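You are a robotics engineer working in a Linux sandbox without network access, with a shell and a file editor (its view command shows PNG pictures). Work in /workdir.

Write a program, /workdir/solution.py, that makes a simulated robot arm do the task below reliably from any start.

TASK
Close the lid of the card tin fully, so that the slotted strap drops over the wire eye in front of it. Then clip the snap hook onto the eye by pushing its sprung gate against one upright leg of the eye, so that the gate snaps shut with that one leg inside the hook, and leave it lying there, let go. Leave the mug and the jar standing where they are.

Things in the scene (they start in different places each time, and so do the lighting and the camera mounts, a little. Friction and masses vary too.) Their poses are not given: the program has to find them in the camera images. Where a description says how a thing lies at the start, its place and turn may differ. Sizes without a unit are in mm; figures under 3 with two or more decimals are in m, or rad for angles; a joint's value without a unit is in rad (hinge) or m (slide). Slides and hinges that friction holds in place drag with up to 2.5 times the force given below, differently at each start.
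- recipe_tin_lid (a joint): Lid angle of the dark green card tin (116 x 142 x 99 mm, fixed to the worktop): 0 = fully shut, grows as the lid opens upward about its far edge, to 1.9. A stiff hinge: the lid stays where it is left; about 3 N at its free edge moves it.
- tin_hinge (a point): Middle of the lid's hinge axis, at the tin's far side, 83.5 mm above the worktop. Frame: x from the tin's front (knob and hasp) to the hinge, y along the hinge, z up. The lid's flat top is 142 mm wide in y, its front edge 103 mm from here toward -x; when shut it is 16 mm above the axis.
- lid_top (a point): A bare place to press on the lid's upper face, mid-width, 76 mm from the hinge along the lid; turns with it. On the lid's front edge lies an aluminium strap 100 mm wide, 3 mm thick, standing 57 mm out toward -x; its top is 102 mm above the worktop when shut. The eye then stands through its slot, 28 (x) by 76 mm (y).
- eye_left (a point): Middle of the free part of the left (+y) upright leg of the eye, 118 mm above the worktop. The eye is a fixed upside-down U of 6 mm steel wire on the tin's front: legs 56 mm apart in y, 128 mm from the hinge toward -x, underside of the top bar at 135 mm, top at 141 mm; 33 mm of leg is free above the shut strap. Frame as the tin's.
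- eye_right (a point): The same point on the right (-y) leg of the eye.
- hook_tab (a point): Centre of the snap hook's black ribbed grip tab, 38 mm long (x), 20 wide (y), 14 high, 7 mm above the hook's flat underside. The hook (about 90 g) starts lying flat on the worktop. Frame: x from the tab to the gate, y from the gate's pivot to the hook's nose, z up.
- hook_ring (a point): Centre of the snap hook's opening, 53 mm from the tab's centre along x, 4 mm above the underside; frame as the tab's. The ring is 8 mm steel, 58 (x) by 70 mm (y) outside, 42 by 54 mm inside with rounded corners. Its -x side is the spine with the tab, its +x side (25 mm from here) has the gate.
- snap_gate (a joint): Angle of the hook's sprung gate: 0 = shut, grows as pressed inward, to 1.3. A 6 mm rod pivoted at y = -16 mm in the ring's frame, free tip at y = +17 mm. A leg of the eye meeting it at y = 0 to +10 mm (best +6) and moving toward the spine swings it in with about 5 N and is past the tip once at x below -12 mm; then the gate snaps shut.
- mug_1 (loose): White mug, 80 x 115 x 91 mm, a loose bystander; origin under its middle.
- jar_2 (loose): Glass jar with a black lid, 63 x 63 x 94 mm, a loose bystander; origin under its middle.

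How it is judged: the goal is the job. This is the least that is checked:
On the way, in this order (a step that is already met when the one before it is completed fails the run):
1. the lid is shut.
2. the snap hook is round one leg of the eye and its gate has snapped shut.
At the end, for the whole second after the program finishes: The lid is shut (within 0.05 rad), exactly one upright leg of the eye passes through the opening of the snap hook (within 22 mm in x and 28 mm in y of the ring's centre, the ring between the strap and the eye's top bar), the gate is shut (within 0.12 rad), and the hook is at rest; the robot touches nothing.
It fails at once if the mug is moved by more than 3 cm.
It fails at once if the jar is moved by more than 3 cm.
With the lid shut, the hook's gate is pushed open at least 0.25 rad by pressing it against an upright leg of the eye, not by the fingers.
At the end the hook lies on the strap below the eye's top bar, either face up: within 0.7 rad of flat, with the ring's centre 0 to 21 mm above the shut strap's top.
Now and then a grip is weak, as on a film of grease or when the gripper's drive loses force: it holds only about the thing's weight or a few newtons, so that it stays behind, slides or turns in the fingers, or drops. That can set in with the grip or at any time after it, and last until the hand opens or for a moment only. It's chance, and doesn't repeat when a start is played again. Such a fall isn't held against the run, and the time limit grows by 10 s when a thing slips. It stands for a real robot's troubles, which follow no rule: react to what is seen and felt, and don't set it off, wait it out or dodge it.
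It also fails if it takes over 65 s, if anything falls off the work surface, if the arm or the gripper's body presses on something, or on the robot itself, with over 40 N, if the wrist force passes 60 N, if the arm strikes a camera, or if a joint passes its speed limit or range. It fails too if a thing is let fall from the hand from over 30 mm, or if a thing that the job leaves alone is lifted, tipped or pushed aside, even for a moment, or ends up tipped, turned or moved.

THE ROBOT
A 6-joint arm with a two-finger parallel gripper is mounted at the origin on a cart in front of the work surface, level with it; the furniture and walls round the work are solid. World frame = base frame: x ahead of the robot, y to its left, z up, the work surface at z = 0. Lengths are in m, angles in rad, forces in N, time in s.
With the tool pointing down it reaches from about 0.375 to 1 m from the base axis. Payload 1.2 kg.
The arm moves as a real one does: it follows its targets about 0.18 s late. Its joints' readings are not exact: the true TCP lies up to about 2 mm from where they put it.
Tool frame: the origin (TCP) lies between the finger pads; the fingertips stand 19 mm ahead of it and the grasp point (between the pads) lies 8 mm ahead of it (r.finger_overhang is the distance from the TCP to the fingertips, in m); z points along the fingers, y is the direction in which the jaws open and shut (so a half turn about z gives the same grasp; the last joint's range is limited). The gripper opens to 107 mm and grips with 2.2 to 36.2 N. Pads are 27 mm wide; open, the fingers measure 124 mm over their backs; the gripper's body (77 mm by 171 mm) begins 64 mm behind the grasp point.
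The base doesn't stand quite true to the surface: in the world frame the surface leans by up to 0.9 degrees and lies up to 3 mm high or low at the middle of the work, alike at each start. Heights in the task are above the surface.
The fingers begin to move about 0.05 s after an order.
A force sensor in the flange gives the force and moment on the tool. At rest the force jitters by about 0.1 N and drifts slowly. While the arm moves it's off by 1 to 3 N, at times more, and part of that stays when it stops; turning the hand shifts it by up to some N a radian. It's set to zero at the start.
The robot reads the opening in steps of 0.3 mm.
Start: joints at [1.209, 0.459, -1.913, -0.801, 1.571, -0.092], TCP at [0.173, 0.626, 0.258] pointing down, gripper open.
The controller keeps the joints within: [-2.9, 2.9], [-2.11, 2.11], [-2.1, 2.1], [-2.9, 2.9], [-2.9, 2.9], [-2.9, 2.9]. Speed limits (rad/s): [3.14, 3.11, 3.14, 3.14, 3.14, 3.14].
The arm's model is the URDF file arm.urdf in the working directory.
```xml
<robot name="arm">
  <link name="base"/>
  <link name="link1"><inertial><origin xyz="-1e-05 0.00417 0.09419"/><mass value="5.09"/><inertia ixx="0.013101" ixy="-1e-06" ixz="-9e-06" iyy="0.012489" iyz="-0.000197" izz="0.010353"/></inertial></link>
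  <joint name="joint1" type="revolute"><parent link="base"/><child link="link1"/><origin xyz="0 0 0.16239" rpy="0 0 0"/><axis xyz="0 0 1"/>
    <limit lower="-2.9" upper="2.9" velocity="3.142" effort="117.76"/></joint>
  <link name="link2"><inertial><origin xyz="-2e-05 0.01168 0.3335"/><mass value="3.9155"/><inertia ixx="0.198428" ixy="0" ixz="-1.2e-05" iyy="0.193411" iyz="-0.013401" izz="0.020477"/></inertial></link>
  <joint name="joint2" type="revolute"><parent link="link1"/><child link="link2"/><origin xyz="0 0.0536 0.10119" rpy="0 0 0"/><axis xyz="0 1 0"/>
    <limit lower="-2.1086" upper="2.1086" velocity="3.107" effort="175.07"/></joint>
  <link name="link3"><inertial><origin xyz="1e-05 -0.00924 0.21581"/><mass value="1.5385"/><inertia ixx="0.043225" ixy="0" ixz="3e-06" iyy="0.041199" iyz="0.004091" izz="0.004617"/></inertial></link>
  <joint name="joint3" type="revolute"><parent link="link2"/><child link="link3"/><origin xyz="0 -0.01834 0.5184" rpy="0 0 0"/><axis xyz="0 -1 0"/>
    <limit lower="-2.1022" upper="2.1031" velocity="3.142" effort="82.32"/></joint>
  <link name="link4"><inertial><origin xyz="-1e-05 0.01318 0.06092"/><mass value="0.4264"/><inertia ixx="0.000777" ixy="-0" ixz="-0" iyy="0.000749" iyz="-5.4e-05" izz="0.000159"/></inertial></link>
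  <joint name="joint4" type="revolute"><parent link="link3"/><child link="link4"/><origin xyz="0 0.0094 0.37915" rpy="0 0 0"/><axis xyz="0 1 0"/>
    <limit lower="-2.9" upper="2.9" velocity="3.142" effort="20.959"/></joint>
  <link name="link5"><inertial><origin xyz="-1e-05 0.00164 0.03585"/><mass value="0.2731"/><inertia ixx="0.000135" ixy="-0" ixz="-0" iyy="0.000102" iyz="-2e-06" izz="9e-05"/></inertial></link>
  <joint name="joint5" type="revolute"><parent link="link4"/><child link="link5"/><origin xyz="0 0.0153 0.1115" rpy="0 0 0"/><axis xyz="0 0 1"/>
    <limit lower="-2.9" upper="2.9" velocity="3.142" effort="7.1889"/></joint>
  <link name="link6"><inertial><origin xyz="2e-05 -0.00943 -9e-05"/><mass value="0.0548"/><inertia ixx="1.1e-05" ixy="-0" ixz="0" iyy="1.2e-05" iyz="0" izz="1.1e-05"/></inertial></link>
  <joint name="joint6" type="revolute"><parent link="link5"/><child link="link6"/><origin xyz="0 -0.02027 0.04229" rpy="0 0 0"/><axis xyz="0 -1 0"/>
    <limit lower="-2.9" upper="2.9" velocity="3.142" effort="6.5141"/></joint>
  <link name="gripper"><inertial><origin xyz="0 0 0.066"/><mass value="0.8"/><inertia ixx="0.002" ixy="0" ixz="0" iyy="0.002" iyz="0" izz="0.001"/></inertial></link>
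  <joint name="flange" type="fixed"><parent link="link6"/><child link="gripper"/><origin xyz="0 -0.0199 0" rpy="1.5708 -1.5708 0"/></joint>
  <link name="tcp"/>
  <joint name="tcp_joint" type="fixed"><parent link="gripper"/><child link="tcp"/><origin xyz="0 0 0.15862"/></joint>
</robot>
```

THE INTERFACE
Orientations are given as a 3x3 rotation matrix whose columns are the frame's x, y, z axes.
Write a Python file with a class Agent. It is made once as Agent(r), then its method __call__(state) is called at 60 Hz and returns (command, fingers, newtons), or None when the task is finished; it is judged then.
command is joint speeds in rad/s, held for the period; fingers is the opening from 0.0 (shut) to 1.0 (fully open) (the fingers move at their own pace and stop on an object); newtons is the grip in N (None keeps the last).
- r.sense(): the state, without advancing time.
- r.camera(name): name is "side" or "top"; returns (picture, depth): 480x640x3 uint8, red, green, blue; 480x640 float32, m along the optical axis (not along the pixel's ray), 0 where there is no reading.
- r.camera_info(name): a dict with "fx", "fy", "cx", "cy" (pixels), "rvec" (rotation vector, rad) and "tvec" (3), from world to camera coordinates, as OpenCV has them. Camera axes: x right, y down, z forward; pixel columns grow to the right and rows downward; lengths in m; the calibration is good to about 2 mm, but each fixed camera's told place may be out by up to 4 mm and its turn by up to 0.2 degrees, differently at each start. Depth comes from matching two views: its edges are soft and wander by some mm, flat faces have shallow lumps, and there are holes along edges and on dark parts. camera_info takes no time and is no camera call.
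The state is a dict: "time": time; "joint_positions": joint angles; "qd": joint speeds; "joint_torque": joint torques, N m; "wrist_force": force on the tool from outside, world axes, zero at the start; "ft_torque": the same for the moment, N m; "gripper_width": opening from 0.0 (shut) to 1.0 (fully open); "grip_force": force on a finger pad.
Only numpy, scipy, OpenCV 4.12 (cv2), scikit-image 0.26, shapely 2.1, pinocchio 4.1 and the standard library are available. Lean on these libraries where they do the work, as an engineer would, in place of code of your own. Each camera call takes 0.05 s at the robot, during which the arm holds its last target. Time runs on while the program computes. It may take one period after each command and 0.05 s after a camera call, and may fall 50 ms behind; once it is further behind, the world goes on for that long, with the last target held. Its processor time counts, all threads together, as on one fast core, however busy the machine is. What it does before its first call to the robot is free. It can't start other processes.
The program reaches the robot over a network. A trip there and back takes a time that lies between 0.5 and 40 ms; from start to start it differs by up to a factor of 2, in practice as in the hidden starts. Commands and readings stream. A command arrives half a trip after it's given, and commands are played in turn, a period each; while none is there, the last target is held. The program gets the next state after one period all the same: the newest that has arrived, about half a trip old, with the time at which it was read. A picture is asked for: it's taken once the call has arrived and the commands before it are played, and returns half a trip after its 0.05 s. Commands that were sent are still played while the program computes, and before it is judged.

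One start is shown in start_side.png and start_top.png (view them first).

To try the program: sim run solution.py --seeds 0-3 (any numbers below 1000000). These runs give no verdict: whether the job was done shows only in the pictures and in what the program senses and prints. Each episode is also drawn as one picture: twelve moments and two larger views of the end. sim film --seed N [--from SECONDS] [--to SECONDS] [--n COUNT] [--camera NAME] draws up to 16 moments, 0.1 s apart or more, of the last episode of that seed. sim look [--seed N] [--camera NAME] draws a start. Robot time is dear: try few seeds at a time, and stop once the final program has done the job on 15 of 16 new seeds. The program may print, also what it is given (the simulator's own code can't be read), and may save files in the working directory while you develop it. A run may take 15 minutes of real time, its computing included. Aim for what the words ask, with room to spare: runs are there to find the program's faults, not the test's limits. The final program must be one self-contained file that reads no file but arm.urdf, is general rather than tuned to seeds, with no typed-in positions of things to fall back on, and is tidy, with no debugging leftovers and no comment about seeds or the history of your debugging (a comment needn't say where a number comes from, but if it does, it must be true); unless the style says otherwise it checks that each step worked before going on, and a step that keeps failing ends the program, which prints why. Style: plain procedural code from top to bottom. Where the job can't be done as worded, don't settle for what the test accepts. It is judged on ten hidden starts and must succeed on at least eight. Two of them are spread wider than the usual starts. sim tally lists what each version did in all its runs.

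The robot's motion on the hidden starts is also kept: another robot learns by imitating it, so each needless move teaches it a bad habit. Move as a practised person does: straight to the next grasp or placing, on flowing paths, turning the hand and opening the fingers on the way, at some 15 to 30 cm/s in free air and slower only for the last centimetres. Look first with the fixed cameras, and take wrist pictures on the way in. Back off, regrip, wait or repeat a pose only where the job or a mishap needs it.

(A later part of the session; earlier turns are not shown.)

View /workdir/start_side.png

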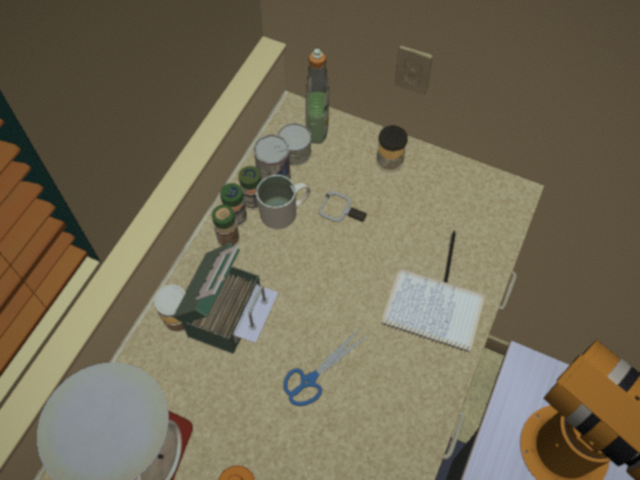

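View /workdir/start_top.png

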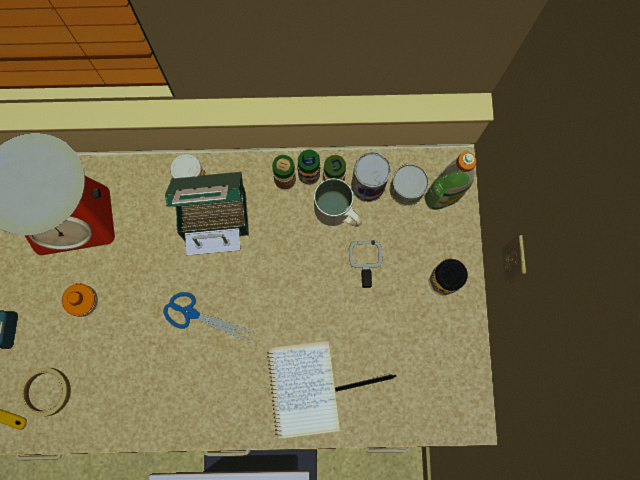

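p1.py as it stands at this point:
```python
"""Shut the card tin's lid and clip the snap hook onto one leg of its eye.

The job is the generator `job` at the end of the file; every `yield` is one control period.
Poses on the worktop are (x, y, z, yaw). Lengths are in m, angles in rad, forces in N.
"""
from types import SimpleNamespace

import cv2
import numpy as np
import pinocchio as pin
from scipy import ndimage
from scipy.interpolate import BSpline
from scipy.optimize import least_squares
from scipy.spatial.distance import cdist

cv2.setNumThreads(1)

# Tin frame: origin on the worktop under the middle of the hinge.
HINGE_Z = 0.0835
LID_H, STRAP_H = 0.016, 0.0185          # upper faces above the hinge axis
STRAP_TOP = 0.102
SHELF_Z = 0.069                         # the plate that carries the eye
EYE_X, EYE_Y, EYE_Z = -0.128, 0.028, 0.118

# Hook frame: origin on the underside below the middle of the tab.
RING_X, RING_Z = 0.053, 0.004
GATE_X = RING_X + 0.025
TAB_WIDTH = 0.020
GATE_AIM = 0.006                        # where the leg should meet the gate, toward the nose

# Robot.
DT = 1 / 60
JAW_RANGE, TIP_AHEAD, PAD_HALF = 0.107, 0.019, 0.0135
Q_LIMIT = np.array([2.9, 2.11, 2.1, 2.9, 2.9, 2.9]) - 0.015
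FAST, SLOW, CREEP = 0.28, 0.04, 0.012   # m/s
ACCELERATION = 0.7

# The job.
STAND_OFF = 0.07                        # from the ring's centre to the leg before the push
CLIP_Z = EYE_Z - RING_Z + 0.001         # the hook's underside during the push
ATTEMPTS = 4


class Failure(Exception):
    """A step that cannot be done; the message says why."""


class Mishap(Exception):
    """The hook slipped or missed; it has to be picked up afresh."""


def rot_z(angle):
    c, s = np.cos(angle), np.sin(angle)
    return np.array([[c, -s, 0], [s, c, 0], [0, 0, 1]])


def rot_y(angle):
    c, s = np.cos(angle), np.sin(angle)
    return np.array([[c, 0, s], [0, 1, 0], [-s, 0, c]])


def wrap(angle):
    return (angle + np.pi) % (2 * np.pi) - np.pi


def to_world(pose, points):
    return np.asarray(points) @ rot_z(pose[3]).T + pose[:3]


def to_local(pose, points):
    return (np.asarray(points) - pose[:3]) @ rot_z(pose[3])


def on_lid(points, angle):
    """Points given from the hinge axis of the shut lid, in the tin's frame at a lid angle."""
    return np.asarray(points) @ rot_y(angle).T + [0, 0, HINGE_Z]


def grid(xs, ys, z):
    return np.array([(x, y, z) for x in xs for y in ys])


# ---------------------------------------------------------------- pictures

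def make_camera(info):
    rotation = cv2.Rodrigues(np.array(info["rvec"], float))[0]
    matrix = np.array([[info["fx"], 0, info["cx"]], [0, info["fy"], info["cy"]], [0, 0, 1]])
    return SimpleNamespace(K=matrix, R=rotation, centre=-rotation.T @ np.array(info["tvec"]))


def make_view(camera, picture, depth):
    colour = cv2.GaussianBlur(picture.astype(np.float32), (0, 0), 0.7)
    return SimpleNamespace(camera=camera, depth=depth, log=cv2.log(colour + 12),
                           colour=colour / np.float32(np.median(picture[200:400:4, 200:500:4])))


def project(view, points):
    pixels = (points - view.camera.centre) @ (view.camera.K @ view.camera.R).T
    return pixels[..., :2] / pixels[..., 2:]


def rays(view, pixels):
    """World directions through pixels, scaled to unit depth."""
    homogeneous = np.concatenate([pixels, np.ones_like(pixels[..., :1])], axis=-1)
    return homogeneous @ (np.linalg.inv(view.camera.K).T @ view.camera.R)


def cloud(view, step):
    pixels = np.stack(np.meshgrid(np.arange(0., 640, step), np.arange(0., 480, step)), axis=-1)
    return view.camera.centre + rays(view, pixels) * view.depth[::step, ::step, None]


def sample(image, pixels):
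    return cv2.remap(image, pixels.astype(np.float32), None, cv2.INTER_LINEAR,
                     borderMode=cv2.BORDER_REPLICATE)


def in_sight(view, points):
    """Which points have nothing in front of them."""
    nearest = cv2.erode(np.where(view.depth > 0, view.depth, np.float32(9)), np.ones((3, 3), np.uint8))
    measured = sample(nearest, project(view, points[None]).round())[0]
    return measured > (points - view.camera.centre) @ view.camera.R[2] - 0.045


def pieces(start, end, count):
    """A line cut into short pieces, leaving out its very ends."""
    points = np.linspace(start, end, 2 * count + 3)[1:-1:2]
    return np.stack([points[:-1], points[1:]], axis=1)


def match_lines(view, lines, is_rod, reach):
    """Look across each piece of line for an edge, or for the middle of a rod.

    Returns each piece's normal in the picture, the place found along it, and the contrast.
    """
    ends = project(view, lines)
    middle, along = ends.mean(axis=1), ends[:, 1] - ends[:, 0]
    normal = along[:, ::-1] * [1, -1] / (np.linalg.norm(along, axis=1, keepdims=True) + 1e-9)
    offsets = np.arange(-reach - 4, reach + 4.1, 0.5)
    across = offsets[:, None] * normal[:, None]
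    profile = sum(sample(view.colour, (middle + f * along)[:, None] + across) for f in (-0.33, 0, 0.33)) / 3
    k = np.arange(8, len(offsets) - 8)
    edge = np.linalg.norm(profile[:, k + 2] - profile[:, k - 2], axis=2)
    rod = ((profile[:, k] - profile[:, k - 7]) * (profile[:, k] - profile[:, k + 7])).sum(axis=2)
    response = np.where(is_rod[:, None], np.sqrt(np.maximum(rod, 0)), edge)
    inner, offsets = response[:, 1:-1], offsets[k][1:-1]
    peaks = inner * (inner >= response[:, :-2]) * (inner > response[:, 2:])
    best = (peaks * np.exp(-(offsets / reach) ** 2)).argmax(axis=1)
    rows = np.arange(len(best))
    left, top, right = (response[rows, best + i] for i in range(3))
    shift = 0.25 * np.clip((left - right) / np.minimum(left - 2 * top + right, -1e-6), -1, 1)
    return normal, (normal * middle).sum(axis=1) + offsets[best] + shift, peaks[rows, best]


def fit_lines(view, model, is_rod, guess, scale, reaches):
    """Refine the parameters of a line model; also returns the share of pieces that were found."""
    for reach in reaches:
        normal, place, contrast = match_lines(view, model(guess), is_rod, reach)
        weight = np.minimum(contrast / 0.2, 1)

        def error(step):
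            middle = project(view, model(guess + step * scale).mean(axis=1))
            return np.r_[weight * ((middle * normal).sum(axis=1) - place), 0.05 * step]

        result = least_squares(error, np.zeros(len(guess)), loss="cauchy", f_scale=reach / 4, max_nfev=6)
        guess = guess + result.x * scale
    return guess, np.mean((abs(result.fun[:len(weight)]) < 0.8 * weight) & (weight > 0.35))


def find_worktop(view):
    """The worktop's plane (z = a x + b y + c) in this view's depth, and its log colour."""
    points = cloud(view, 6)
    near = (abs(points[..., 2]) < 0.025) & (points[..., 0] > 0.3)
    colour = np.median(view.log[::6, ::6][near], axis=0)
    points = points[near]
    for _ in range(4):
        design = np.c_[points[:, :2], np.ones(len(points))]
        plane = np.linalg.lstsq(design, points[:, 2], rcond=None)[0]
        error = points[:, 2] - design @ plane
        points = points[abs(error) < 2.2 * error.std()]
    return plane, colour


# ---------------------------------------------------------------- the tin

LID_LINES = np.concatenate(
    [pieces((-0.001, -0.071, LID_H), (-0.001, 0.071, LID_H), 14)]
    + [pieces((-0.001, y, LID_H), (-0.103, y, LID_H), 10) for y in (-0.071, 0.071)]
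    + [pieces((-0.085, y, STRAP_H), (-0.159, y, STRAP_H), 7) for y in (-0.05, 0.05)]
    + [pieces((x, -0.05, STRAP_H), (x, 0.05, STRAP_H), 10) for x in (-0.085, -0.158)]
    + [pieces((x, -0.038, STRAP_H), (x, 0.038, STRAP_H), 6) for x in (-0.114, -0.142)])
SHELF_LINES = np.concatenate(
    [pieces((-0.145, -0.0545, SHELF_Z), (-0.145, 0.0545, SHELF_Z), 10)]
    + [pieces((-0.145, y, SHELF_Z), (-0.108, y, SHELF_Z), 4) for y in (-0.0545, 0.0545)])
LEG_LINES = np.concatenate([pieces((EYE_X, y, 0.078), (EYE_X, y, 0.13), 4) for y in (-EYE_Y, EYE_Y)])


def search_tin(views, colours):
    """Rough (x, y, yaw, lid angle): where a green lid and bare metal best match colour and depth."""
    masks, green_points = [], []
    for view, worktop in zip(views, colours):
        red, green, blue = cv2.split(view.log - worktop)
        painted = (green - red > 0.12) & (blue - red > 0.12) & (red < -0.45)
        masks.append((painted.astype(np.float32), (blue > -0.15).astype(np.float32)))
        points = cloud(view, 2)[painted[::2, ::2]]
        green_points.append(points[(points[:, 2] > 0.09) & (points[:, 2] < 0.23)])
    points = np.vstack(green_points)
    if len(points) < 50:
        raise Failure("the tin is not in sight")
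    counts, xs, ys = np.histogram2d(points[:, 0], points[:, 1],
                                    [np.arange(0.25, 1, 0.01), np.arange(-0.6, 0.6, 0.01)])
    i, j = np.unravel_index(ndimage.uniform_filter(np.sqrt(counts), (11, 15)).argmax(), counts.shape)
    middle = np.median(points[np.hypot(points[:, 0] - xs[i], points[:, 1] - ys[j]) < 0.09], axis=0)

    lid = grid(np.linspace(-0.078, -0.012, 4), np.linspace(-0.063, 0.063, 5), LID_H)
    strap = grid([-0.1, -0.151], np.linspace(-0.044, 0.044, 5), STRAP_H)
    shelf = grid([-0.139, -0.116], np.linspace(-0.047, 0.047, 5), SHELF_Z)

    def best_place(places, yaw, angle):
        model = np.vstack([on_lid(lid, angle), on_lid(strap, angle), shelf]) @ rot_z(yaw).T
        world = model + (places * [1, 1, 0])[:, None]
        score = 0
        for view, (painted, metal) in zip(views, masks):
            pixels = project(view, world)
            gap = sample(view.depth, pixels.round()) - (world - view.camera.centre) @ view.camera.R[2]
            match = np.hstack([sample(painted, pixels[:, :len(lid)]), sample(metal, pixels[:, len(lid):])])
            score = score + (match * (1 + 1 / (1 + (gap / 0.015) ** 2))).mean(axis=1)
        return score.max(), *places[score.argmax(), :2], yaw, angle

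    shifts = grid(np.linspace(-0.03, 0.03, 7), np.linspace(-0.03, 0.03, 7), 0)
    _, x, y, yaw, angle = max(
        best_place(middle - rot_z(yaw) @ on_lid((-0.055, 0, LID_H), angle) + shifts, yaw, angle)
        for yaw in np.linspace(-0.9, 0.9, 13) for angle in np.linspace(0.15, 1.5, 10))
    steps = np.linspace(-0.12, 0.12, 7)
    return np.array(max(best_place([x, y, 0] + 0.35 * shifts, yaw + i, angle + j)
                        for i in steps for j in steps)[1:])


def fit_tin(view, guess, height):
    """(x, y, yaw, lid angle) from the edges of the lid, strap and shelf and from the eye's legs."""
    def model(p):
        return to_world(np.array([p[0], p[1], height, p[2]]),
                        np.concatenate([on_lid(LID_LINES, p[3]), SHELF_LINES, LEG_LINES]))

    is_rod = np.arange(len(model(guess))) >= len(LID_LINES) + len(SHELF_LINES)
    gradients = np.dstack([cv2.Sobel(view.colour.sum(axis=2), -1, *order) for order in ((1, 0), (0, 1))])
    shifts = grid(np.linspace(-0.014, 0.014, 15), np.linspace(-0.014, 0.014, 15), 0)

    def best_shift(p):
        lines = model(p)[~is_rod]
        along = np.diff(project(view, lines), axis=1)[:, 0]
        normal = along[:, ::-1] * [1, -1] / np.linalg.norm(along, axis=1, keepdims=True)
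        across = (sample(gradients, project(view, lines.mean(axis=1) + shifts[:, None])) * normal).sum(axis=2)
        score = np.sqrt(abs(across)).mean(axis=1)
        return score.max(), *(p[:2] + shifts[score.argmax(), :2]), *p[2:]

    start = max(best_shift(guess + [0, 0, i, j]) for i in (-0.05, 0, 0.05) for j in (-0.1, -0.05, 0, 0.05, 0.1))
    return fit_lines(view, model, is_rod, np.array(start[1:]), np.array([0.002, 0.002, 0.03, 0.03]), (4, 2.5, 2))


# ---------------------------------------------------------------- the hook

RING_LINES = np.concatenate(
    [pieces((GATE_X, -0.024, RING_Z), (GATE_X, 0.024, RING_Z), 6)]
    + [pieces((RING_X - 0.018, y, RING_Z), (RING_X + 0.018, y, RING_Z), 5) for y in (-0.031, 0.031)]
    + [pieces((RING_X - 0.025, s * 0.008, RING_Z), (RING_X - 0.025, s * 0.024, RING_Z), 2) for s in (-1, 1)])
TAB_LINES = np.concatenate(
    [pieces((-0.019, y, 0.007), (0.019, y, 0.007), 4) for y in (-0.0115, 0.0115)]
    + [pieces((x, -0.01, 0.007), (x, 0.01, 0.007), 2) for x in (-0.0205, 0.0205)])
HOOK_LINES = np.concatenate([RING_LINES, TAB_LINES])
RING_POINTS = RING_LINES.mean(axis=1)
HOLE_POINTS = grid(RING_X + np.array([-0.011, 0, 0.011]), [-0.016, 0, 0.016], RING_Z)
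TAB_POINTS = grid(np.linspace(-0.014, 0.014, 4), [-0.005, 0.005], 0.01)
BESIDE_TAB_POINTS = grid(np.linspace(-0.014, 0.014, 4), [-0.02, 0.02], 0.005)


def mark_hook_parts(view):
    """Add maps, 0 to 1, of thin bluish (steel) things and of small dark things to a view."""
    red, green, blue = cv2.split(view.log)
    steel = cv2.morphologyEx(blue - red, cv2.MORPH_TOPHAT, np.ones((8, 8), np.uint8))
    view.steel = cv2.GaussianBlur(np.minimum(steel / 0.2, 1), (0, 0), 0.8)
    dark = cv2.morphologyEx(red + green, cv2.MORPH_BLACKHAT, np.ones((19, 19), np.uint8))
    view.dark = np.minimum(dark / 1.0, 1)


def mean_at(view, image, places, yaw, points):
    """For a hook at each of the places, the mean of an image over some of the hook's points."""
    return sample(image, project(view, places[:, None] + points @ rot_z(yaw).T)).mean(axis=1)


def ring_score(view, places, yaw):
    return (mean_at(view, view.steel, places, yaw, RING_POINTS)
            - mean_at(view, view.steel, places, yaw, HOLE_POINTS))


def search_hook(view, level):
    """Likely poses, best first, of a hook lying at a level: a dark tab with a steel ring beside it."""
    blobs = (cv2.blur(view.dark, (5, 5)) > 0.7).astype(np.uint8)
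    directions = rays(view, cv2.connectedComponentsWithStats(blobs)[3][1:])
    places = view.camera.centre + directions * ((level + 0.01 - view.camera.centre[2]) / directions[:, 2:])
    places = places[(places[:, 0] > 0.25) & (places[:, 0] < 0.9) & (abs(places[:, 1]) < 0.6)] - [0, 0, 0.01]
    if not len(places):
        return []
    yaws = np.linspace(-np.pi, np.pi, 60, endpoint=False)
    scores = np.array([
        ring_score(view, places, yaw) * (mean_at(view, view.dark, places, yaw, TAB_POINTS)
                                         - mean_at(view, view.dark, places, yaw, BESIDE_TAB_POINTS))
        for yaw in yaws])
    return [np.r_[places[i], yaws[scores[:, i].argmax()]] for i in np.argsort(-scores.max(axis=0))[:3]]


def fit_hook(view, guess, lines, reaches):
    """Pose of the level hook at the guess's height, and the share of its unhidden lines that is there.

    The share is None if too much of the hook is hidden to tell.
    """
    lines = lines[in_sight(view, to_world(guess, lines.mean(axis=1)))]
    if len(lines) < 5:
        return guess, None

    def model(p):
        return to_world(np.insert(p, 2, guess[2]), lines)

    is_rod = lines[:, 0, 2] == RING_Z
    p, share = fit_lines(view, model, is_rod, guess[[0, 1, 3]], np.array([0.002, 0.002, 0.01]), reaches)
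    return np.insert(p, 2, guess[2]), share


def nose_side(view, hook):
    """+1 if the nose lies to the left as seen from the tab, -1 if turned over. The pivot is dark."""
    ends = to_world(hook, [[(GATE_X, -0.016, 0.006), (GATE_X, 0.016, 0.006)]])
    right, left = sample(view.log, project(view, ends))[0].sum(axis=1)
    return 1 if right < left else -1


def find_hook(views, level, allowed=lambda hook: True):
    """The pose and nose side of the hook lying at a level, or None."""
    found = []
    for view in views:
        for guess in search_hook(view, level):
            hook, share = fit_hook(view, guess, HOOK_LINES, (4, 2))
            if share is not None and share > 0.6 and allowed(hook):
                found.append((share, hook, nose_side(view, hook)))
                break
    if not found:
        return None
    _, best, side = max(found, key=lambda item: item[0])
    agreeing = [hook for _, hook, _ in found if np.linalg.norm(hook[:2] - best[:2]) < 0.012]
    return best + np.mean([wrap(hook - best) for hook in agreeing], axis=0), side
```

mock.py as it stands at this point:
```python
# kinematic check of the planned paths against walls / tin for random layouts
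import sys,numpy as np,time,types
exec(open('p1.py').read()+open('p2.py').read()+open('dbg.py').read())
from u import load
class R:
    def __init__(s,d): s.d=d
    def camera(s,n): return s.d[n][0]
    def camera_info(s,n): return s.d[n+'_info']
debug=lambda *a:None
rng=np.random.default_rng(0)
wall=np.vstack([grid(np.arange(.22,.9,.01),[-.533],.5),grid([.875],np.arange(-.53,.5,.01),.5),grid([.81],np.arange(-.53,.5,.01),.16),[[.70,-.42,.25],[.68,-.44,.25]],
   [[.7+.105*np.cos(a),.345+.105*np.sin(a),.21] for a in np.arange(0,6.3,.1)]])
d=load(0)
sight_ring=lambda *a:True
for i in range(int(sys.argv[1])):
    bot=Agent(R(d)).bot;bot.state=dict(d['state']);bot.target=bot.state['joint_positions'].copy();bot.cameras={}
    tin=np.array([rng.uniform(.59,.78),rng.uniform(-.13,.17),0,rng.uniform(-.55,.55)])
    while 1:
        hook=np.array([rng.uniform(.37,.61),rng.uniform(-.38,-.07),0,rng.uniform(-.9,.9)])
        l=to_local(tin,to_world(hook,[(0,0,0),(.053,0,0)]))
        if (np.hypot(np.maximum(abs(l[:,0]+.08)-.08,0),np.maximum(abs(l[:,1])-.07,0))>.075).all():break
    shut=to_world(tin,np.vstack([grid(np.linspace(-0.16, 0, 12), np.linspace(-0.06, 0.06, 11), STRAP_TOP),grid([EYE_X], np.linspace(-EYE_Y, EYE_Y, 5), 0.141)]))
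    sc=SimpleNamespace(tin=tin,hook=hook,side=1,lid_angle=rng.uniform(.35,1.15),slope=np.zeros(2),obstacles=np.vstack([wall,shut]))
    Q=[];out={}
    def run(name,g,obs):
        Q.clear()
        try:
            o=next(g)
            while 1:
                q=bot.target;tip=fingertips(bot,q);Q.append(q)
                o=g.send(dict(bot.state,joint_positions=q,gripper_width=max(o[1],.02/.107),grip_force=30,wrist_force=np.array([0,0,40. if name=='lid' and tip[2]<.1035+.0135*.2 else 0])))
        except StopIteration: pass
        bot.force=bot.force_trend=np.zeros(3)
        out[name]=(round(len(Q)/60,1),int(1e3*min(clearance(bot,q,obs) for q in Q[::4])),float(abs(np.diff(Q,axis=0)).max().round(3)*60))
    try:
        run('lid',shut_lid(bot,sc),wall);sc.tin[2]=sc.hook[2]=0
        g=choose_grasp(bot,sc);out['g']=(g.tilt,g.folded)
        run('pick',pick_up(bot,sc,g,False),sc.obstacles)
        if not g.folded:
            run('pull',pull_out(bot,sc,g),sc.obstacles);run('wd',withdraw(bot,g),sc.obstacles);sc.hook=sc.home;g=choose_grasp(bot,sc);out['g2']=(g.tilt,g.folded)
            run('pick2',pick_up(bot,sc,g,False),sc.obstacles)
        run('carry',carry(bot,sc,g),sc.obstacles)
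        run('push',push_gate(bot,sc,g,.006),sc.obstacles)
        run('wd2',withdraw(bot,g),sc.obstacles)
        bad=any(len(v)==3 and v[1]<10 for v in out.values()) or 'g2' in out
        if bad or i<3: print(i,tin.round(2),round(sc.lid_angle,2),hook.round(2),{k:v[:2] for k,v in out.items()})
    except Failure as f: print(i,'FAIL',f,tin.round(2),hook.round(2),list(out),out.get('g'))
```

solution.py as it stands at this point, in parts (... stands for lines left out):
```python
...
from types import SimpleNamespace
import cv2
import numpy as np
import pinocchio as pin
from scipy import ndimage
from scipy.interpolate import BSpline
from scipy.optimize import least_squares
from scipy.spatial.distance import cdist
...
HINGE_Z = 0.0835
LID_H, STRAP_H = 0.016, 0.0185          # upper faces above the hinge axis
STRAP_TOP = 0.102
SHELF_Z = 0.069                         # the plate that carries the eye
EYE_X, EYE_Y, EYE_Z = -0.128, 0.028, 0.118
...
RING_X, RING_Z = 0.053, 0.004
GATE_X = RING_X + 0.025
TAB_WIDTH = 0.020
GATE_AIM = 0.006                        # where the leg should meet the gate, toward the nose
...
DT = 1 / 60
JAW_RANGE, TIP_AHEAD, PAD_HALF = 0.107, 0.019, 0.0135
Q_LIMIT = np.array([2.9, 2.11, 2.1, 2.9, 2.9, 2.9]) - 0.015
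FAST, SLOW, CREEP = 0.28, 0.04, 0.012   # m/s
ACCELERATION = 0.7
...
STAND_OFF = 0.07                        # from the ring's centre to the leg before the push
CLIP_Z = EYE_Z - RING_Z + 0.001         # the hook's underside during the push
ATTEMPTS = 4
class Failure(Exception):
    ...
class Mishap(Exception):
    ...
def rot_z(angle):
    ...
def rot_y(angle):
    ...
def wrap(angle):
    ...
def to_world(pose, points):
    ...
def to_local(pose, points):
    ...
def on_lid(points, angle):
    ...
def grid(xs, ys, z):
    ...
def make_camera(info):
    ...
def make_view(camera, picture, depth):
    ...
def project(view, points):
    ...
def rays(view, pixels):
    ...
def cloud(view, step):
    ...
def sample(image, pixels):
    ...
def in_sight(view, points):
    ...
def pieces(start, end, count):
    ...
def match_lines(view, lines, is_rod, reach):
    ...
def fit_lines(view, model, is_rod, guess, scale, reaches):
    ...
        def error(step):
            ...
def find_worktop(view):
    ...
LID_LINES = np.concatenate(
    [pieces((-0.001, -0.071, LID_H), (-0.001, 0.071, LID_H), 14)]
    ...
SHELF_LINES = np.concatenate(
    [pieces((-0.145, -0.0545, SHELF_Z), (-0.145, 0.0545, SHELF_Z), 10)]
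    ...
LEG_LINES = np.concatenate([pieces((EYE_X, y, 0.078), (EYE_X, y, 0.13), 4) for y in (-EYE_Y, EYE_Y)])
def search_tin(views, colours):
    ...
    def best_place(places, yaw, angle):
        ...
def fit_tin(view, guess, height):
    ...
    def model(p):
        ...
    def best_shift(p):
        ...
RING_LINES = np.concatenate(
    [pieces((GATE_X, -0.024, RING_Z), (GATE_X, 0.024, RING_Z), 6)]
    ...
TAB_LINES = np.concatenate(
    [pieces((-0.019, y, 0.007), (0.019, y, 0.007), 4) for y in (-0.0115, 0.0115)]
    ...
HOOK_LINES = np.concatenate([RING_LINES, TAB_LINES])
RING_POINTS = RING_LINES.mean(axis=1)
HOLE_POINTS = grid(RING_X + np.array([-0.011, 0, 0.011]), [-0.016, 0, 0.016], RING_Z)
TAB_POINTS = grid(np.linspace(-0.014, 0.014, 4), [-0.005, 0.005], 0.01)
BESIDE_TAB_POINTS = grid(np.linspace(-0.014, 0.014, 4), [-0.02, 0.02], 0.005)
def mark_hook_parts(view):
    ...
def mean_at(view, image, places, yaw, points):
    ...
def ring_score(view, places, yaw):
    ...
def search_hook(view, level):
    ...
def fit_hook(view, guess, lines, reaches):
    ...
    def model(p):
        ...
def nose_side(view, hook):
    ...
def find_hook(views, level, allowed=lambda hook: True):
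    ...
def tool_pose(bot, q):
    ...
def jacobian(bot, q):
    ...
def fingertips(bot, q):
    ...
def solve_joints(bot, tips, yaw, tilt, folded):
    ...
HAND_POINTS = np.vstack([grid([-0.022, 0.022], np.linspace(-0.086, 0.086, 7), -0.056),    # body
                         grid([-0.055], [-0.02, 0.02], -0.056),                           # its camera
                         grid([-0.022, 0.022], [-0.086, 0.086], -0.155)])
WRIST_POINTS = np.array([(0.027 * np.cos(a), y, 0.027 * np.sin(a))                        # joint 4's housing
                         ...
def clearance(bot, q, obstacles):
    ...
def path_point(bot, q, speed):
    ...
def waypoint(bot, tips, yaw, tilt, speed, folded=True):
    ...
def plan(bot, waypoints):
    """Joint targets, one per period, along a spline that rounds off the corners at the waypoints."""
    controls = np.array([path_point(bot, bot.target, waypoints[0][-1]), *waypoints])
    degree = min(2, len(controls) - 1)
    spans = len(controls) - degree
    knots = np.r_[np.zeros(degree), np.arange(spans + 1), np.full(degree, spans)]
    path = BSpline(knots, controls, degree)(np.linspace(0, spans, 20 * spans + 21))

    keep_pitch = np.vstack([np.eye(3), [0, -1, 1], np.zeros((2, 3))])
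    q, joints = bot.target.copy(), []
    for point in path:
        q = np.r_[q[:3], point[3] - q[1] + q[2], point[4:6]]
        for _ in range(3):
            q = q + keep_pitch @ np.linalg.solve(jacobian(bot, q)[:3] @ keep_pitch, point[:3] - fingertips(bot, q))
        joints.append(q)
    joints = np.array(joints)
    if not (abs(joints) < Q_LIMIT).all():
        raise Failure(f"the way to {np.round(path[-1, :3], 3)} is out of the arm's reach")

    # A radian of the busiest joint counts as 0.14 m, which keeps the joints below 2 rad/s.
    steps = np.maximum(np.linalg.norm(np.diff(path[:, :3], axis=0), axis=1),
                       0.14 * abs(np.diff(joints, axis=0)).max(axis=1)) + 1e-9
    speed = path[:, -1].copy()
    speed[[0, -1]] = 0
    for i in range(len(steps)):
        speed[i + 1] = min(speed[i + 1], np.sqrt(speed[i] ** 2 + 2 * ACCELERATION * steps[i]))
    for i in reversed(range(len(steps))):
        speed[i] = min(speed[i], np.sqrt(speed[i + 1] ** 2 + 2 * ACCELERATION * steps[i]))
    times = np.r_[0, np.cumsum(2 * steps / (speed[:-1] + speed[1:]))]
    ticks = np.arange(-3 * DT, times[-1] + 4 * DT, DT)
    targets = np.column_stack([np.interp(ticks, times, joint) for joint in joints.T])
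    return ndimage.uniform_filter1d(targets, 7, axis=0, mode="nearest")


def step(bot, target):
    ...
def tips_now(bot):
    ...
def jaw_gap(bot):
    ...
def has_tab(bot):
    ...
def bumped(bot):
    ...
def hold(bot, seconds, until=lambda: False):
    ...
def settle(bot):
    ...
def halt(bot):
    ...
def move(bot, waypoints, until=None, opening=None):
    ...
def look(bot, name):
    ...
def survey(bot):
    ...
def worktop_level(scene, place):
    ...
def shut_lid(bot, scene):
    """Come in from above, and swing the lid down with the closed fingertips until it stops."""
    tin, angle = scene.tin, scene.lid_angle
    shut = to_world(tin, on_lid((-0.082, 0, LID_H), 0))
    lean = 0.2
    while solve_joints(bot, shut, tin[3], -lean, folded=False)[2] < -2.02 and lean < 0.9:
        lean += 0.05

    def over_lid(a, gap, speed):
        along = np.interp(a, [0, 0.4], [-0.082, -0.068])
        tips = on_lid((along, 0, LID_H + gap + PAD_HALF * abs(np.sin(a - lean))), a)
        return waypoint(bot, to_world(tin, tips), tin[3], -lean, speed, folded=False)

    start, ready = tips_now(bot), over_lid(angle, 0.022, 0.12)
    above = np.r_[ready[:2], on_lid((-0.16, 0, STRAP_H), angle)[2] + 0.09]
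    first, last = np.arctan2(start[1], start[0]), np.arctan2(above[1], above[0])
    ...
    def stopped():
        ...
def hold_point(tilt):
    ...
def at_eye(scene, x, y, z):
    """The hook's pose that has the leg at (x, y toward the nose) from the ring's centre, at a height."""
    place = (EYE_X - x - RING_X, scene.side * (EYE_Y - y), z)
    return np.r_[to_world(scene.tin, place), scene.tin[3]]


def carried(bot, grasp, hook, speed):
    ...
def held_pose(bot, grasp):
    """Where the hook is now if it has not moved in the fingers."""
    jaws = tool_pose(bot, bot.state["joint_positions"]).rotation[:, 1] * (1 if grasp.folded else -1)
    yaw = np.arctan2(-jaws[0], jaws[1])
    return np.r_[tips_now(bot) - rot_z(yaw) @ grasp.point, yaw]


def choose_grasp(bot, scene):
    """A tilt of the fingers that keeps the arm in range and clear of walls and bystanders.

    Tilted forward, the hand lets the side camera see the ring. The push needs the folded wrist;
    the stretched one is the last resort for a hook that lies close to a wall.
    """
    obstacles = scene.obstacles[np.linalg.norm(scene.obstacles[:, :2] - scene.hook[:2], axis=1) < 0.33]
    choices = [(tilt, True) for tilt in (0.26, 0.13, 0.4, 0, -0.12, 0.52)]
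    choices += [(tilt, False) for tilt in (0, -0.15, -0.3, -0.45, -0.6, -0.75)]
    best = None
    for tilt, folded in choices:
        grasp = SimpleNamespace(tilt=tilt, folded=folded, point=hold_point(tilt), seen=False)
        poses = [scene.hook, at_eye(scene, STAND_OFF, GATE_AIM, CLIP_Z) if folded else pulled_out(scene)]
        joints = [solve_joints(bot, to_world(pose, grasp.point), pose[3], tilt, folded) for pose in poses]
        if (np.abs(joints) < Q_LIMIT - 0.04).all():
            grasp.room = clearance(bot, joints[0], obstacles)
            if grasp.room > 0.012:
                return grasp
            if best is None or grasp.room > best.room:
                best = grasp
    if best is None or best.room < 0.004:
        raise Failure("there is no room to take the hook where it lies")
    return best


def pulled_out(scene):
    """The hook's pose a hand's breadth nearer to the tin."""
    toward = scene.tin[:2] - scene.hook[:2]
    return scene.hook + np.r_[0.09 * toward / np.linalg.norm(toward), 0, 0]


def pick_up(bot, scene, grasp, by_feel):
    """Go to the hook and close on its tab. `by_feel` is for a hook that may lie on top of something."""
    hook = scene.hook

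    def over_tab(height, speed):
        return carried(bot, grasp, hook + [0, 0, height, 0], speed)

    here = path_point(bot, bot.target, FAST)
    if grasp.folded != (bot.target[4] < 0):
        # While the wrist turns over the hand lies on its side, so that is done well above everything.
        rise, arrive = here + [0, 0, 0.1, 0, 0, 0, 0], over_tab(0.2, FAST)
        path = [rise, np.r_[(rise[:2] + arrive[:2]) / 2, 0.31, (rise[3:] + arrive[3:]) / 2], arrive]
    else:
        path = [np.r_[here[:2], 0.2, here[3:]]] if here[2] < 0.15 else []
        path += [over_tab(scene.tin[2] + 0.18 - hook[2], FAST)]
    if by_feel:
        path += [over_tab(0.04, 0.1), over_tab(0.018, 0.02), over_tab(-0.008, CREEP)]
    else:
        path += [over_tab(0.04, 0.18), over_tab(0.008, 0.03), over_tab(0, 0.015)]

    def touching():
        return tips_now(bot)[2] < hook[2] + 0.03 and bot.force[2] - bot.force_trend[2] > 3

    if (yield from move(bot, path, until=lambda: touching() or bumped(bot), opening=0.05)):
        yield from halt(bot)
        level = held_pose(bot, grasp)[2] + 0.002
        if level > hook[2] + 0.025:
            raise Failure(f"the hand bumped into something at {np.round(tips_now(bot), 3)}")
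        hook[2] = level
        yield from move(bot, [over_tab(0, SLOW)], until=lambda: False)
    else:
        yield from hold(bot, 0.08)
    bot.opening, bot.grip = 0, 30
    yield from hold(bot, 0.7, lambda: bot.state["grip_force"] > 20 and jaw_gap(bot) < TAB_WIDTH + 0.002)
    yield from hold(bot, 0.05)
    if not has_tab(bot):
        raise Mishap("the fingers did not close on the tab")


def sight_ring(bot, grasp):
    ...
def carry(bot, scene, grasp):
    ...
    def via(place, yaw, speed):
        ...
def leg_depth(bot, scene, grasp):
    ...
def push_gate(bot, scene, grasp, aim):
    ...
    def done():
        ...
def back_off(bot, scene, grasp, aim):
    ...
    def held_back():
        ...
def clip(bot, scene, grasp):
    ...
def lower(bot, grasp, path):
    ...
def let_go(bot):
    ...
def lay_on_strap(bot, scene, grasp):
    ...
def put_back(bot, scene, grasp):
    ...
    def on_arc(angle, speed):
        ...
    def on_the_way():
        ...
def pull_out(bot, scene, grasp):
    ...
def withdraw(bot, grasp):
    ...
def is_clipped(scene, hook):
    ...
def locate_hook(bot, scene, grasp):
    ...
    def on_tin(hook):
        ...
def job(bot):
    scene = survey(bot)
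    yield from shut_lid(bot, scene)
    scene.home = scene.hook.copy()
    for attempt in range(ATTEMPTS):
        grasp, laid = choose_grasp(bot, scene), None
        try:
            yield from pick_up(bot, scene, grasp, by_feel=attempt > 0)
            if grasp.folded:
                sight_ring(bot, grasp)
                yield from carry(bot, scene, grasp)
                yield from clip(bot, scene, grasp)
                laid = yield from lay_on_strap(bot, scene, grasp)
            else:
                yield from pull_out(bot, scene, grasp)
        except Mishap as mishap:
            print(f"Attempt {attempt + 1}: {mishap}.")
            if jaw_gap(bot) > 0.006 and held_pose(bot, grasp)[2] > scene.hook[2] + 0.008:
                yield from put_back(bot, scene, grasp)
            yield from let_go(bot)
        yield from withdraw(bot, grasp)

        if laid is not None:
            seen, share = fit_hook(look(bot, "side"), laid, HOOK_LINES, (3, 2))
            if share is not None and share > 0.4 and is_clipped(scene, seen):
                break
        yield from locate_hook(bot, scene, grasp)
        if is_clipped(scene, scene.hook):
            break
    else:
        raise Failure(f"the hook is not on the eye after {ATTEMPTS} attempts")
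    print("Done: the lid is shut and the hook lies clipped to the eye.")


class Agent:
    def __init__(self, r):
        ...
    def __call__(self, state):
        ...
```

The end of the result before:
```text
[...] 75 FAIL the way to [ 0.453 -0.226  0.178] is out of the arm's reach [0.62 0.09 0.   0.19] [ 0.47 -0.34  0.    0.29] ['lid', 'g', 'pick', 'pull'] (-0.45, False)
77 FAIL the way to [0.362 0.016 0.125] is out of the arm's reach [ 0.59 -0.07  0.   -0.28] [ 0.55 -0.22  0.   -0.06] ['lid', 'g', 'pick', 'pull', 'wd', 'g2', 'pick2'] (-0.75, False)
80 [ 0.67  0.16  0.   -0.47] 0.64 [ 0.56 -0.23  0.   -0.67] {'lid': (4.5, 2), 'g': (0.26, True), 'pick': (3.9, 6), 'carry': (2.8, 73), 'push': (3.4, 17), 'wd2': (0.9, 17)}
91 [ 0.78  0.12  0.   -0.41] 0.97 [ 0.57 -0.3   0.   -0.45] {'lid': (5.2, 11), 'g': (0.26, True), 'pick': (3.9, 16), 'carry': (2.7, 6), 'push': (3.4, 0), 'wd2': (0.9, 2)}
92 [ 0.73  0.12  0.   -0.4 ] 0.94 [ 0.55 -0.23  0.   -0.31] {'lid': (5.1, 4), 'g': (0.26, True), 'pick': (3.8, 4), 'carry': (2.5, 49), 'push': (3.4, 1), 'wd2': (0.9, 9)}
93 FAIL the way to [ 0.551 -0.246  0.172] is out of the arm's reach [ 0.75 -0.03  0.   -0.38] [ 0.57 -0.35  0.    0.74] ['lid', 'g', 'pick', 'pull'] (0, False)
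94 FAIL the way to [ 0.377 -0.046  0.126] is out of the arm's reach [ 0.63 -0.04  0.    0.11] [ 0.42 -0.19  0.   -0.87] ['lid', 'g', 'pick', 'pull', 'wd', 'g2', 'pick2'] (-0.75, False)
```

```bash
cd /workdir; python3 - <<'E'
s=open('p2.py').read()
def rep(a,b):
    global s
    assert a in s,a
    s=s.replace(a,b)
rep('''        for _ in range(3):
            q = q + keep_pitch @ np.linalg.solve(jacobian(bot, q)[:3] @ keep_pitch, point[:3] - fingertips(bot, q))
        joints.append(q)
''','''        for _ in range(3):
            inverse = keep_pitch @ np.linalg.inv(jacobian(bot, q)[:3] @ keep_pitch)
            q = q + inverse @ (point[:3] - fingertips(bot, q))
            if q[2] < ELBOW_STOP:       # too near the base: bow the path outward
                outward = inverse @ [np.cos(q[0]), np.sin(q[0]), 0]
                q = q + outward * (ELBOW_STOP - q[2]) / outward[2]
        joints.append(q)
''')
rep('''    def over_lid(a, gap, speed):
        along = np.interp(a, [0, 0.4], [-0.082, -0.068])
        tips = on_lid((along, 0, LID_H''','''    for across in (0, -0.02, 0.02, -0.04, 0.04, -0.05):
        q = solve_joints(bot, shut + rot_z(tin[3]) @ [0.02, across, 0], tin[3], -lean, folded=False)
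        if clearance(bot, q, scene.obstacles) > 0.03:
            break

    def over_lid(a, gap, speed):
        along = np.interp(a, [0, 0.4], [-0.082, -0.068])
        tips = on_lid((along, across, LID_H''')
rep("scene.side * (EYE_Y - y), z)","scene.leg * EYE_Y - scene.side * y, z)")
a=s.index('def choose_grasp');b=s.index('def pick_up')
s=s[:a]+'''def grasp_joints(bot, grasp, hook):
    return solve_joints(bot, to_world(hook, grasp.point), hook[3], grasp.tilt, grasp.folded)


def make_grasp(tilt, folded):
    return SimpleNamespace(tilt=tilt, folded=folded, point=hold_point(tilt), seen=False)


def choose_leg(bot, scene):
    """The leg on the nose's side puts the hook nearest the strap's middle; the other is for want of room."""
    for scene.leg in (scene.side, -scene.side, scene.side):
        q = grasp_joints(bot, make_grasp(0.13, True), at_eye(scene, -0.02, GATE_AIM, STRAP_TOP))
        if clearance(bot, q, scene.obstacles) > 0.02:
            return


def choose_grasp(bot, scene):
    """A tilt of the fingers that keeps the arm in range and clear of walls and bystanders.

    Tilted forward, the hand lets the side camera see the ring. The push needs the folded wrist;
    the stretched one is the last resort, to pull the hook out of a tight place first.
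    """
    obstacles = scene.obstacles[np.linalg.norm(scene.obstacles[:, :2] - scene.hook[:2], axis=1) < 0.33]
    for folded, tilts in ((True, (0.26, 0.13, 0.4, 0, -0.12, 0.52)), (False, (0, -0.15, -0.3, -0.45, -0.6))):
        goal = at_eye(scene, STAND_OFF, GATE_AIM, CLIP_Z) if folded else pulled_out(scene)
        rooms = []
        for tilt in tilts:
            grasp = make_grasp(tilt, folded)
            joints = np.array([grasp_joints(bot, grasp, pose)
                               for pose in (scene.hook, scene.hook + [0, 0, 0.2, 0], goal)])
            in_range = (abs(joints) < Q_LIMIT - 0.03).all() and joints[:, 2].min() > ELBOW_STOP + 0.01
            rooms.append(clearance(bot, joints[0], obstacles) if in_range else 0)
            if rooms[-1] > 0.012:
                return grasp
        if max(rooms) > 0.005:
            return make_grasp(tilts[np.argmax(rooms)], folded)
    raise Failure("there is no room to take the hook where it lies")


def pulled_out(scene):
    """The hook's pose moved 8 cm in the direction that leaves the most room round it."""
    middle = to_world(scene.hook, (0.03, 0, 0))[:2]
    shifts = np.array([rot_z(a) @ [0.08, 0, 0] for a in np.linspace(0, 2 * np.pi, 16, endpoint=False)])
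    shifts = shifts[(scene.hook[1] + shifts[:, 1] > -0.28) | (shifts[:, 1] > 0.07)]
    room = cdist(middle + shifts[:, :2], scene.obstacles[:, :2]).min(axis=1)
    return scene.hook + np.r_[shifts[room.argmax()], 0]


'''+s[b:]
rep("    shifts = shifts[(scene.hook[1] + shifts[:, 1] > -0.28) | (shifts[:, 1] > 0.07)]\n","")
rep('''    shifts = np.array([rot_z(a) @ [0.08, 0, 0] for a in np.linspace(0, 2 * np.pi, 16, endpoint=False)])
''','''    bearing = np.arctan2(middle[1], middle[0])
    shifts = np.array([rot_z(bearing + a) @ [0.08, 0, 0] for a in (-1.9, -1.57, -1.2, 1.2, 1.57, 1.9)])
''')
rep("moved 8 cm in the direction that leaves the most room round it.","moved 8 cm to the side that leaves more room round it.")
rep("        grasp, laid = choose_grasp(bot, scene), None\n","        choose_leg(bot, scene)\n        grasp, laid = choose_grasp(bot, scene), None\n")
rep("debug('grasp', grasp)","debug('grasp', grasp.tilt, grasp.folded, scene.leg)")
open('p2.py','w').write(s)
s=open('p1.py').read()
rep("FAST, SLOW","ELBOW_STOP = -2.07\nFAST, SLOW")
open('p1.py','w').write(s)
s=open('mock.py').read()
rep("g=choose_grasp(bot,sc);out['g']=(g.tilt,g.folded)","choose_leg(bot,sc);g=choose_grasp(bot,sc);out['g']=(g.tilt,g.folded,)")
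open('mock.py','w').write(s)
E
OMP_NUM_THREADS=1 python3 mock.py 150
```

```text
0 [ 0.71 -0.05  0.   -0.5 ] 0.84 [ 0.37 -0.13  0.    0.74] {'lid': (5.4, 77), 'g': (0.26, True), 'pick': (3.8, 50), 'carry': (1.9, 109), 'push': (3.4, 61), 'wd2': (0.9, 61)}
1 [0.73 0.03 0.   0.48] 0.38 [ 0.57 -0.38  0.    0.64] {'lid': (4.7, 70), 'g': (0, False), 'pick': (3.3, 43), 'pull': (1.1, 43), 'wd': (1.2, 79), 'g2': (0.13, True), 'pick2': (3.9, 11), 'carry': (1.8, 8), 'push': (3.4, 56), 'wd2': (0.9, 56)}
2 [ 0.73 -0.08  0.    0.4 ] 0.37 [ 0.5  -0.29  0.   -0.14] {'lid': (5.0, 76), 'g': (0.26, True), 'pick': (3.7, 51), 'carry': (1.5, 44), 'push': (3.4, 61), 'wd2': (0.9, 61)}
4 [0.72 0.07 0.   0.21] 0.77 [ 0.46 -0.34  0.    0.4 ] {'lid': (5.0, 88), 'g': (-0.12, True), 'pick': (3.9, 9), 'carry': (2.2, 9), 'push': (3.4, 45), 'wd2': (0.9, 50)}
12 [0.67 0.09 0.   0.23] 1.09 [ 0.59 -0.34  0.    0.41] {'lid': (5.3, 60), 'g': (0, False), 'pick': (3.4, 39), 'pull': (1.1, 39), 'wd': (1.2, 93), 'g2': (0.26, True), 'pick2': (3.9, 17), 'carry': (2.1, 17), 'push': (3.4, 61), 'wd2': (0.8, 61)}
14 [ 0.64  0.03  0.   -0.06] 0.84 [ 0.59 -0.37  0.    0.42] {'lid': (5.2, 126), 'g': (0, False), 'pick': (3.3, 29), 'pull': (1.1, 29), 'wd': (1.2, 71), 'g2': (0.13, True), 'pick2': (3.9, 8), 'carry': (2.3, 2), 'push': (3.4, 56), 'wd2': (0.8, 56)}
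26 [ 0.65 -0.07  0.    0.19] 0.95 [ 0.6  -0.36  0.   -0.  ] {'lid': (5.6, 129), 'g': (0, False), 'pick': (2.9, 54), 'pull': (1.1, 46), 'wd': (1.2, 44), 'g2': (0.26, True), 'pick2': (3.8, 16), 'carry': (1.9, 16), 'push': (3.4, 61), 'wd2': (0.8, 61)}
40 [ 0.75  0.04  0.   -0.02] 0.61 [ 0.59 -0.35  0.    0.35] {'lid': (4.9, 79), 'g': (0, False), 'pick': (3.3, 44), 'pull': (1.1, 44), 'wd': (1.2, 87), 'g2': (0.26, True), 'pick2': (3.9, 12), 'carry': (2.1, 12), 'push': (3.4, 61), 'wd2': (0.9, 61)}
42 [ 0.59 -0.08  0.    0.42] 0.92 [ 0.5  -0.38  0.    0.38] {'lid': (5.8, 149), 'g': (-0.15, False), 'pick': (2.9, 56), 'pull': (1.1, 57), 'wd': (1.2, 57), 'g2': (0, False), 'pick2': (2.0, 67), 'carry': (1.8, 67), 'push': (5.9, 61), 'wd2': (0.9, 78)}
46 [ 0.6  -0.12  0.    0.09] 1.11 [ 0.47 -0.37  0.   -0.55] {'lid': (6.0, 155), 'g': (-0.3, False), 'pick': (2.8, 53), 'pull': (1.1, 53), 'wd': (1.2, 65), 'g2': (0.26, True), 'pick2': (3.6, 43), 'carry': (1.9, 42), 'push': (3.4, 61), 'wd2': (0.8, 61)}
61 [ 0.7   0.17  0.   -0.08] 1.1 [ 0.57 -0.35  0.    0.68] {'lid': (5.2, 38), 'g': (0, False), 'pick': (3.6, 41), 'pull': (1.1, 48), 'wd': (1.2, 98), 'g2': (0.26, True), 'pick2': (3.9, 17), 'carry': (2.6, 16), 'push': (3.4, 52), 'wd2': (0.9, 52)}
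75 [0.62 0.09 0.   0.19] 0.95 [ 0.47 -0.34  0.    0.29] {'lid': (5.1, 65), 'g': (-0.12, True), 'pick': (3.8, 8), 'carry': (2.3, 8), 'push': (3.4, 45), 'wd2': (0.8, 50)}
77 [ 0.59 -0.07  0.   -0.28] 0.53 [ 0.55 -0.22  0.   -0.06] {'lid': (5.2, 181), 'g': (-0.12, True), 'pick': (3.7, 6), 'carry': (2.0, 5), 'push': (3.4, 45), 'wd2': (0.8, 50)}
93 [ 0.75 -0.03  0.   -0.38] 0.97 [ 0.57 -0.35  0.    0.74] {'lid': (5.6, 40), 'g': (0, False), 'pick': (3.2, 51), 'pull': (1.1, 56), 'wd': (1.2, 103), 'g2': (0.26, True), 'pick2': (3.9, 17), 'carry': (2.1, 17), 'push': (3.4, 61), 'wd2': (0.9, 61)}
110 [ 0.76 -0.02  0.    0.38] 0.58 [ 0.49 -0.35  0.   -0.09] {'lid': (5.1, 52), 'g': (-0.3, False), 'pick': (3.2, 51), 'pull': (1.1, 87), 'wd': (1.2, 89), 'g2': (0.26, True), 'pick2': (3.6, 71), 'carry': (1.6, 71), 'push': (3.4, 61), 'wd2': (0.9, 61)}
113 [ 0.66 -0.04  0.    0.51] 0.84 [ 0.45 -0.38  0.   -0.03] {'lid': (5.4, 108), 'g': (0.4, True), 'pick': (3.8, 1), 'carry': (1.7, 1), 'push': (3.4, 67), 'wd2': (0.8, 67)}
117 [0.66 0.04 0.   0.  ] 0.45 [ 0.52 -0.36  0.    0.49] {'lid': (4.7, 118), 'g': (-0.3, False), 'pick': (3.3, 56), 'pull': (1.1, 68), 'wd': (1.2, 114), 'g2': (0.26, True), 'pick2': (3.7, 36), 'carry': (2.1, 36), 'push': (3.4, 61), 'wd2': (0.8, 61)}
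127 [ 0.76 -0.09  0.   -0.45] 0.68 [ 0.51 -0.36  0.    0.62] {'lid': (5.4, 44), 'g': (0, True), 'pick': (3.8, 3), 'carry': (2.3, 1), 'push': (3.4, 51), 'wd2': (0.9, 51)}
139 FAIL there is no room to take the hook where it lies [ 0.64 -0.11  0.    0.11] [ 0.41 -0.36  0.    0.59] ['lid'] None
140 [ 0.75  0.09  0.   -0.33] 0.64 [ 0.39 -0.33  0.   -0.01] {'lid': (4.8, 38), 'g': (-0.12, True), 'pick': (4.1, 5), 'carry': (2.5, 5), 'push': (3.4, 45), 'wd2': (0.9, 50)}
143 [ 0.72  0.14  0.   -0.54] 1.12 [ 0.51 -0.35  0.    0.67] {'lid': (5.3, 27), 'g': (-0.12, True), 'pick': (4.0, 7), 'carry': (3.1, 5), 'push': (3.4, 1), 'wd2': (0.9, 6)}
149 [ 0.6  -0.05  0.   -0.14] 0.62 [ 0.57 -0.38  0.    0.7 ] {'lid': (5.2, 182), 'g': (0, False), 'pick': (3.1, 34), 'pull': (1.1, 34), 'wd': (1.2, 77), 'g2': (0.13, True), 'pick2': (3.9, 8), 'carry': (2.2, 5), 'push': (3.4, 56), 'wd2': (0.8, 56)}
```

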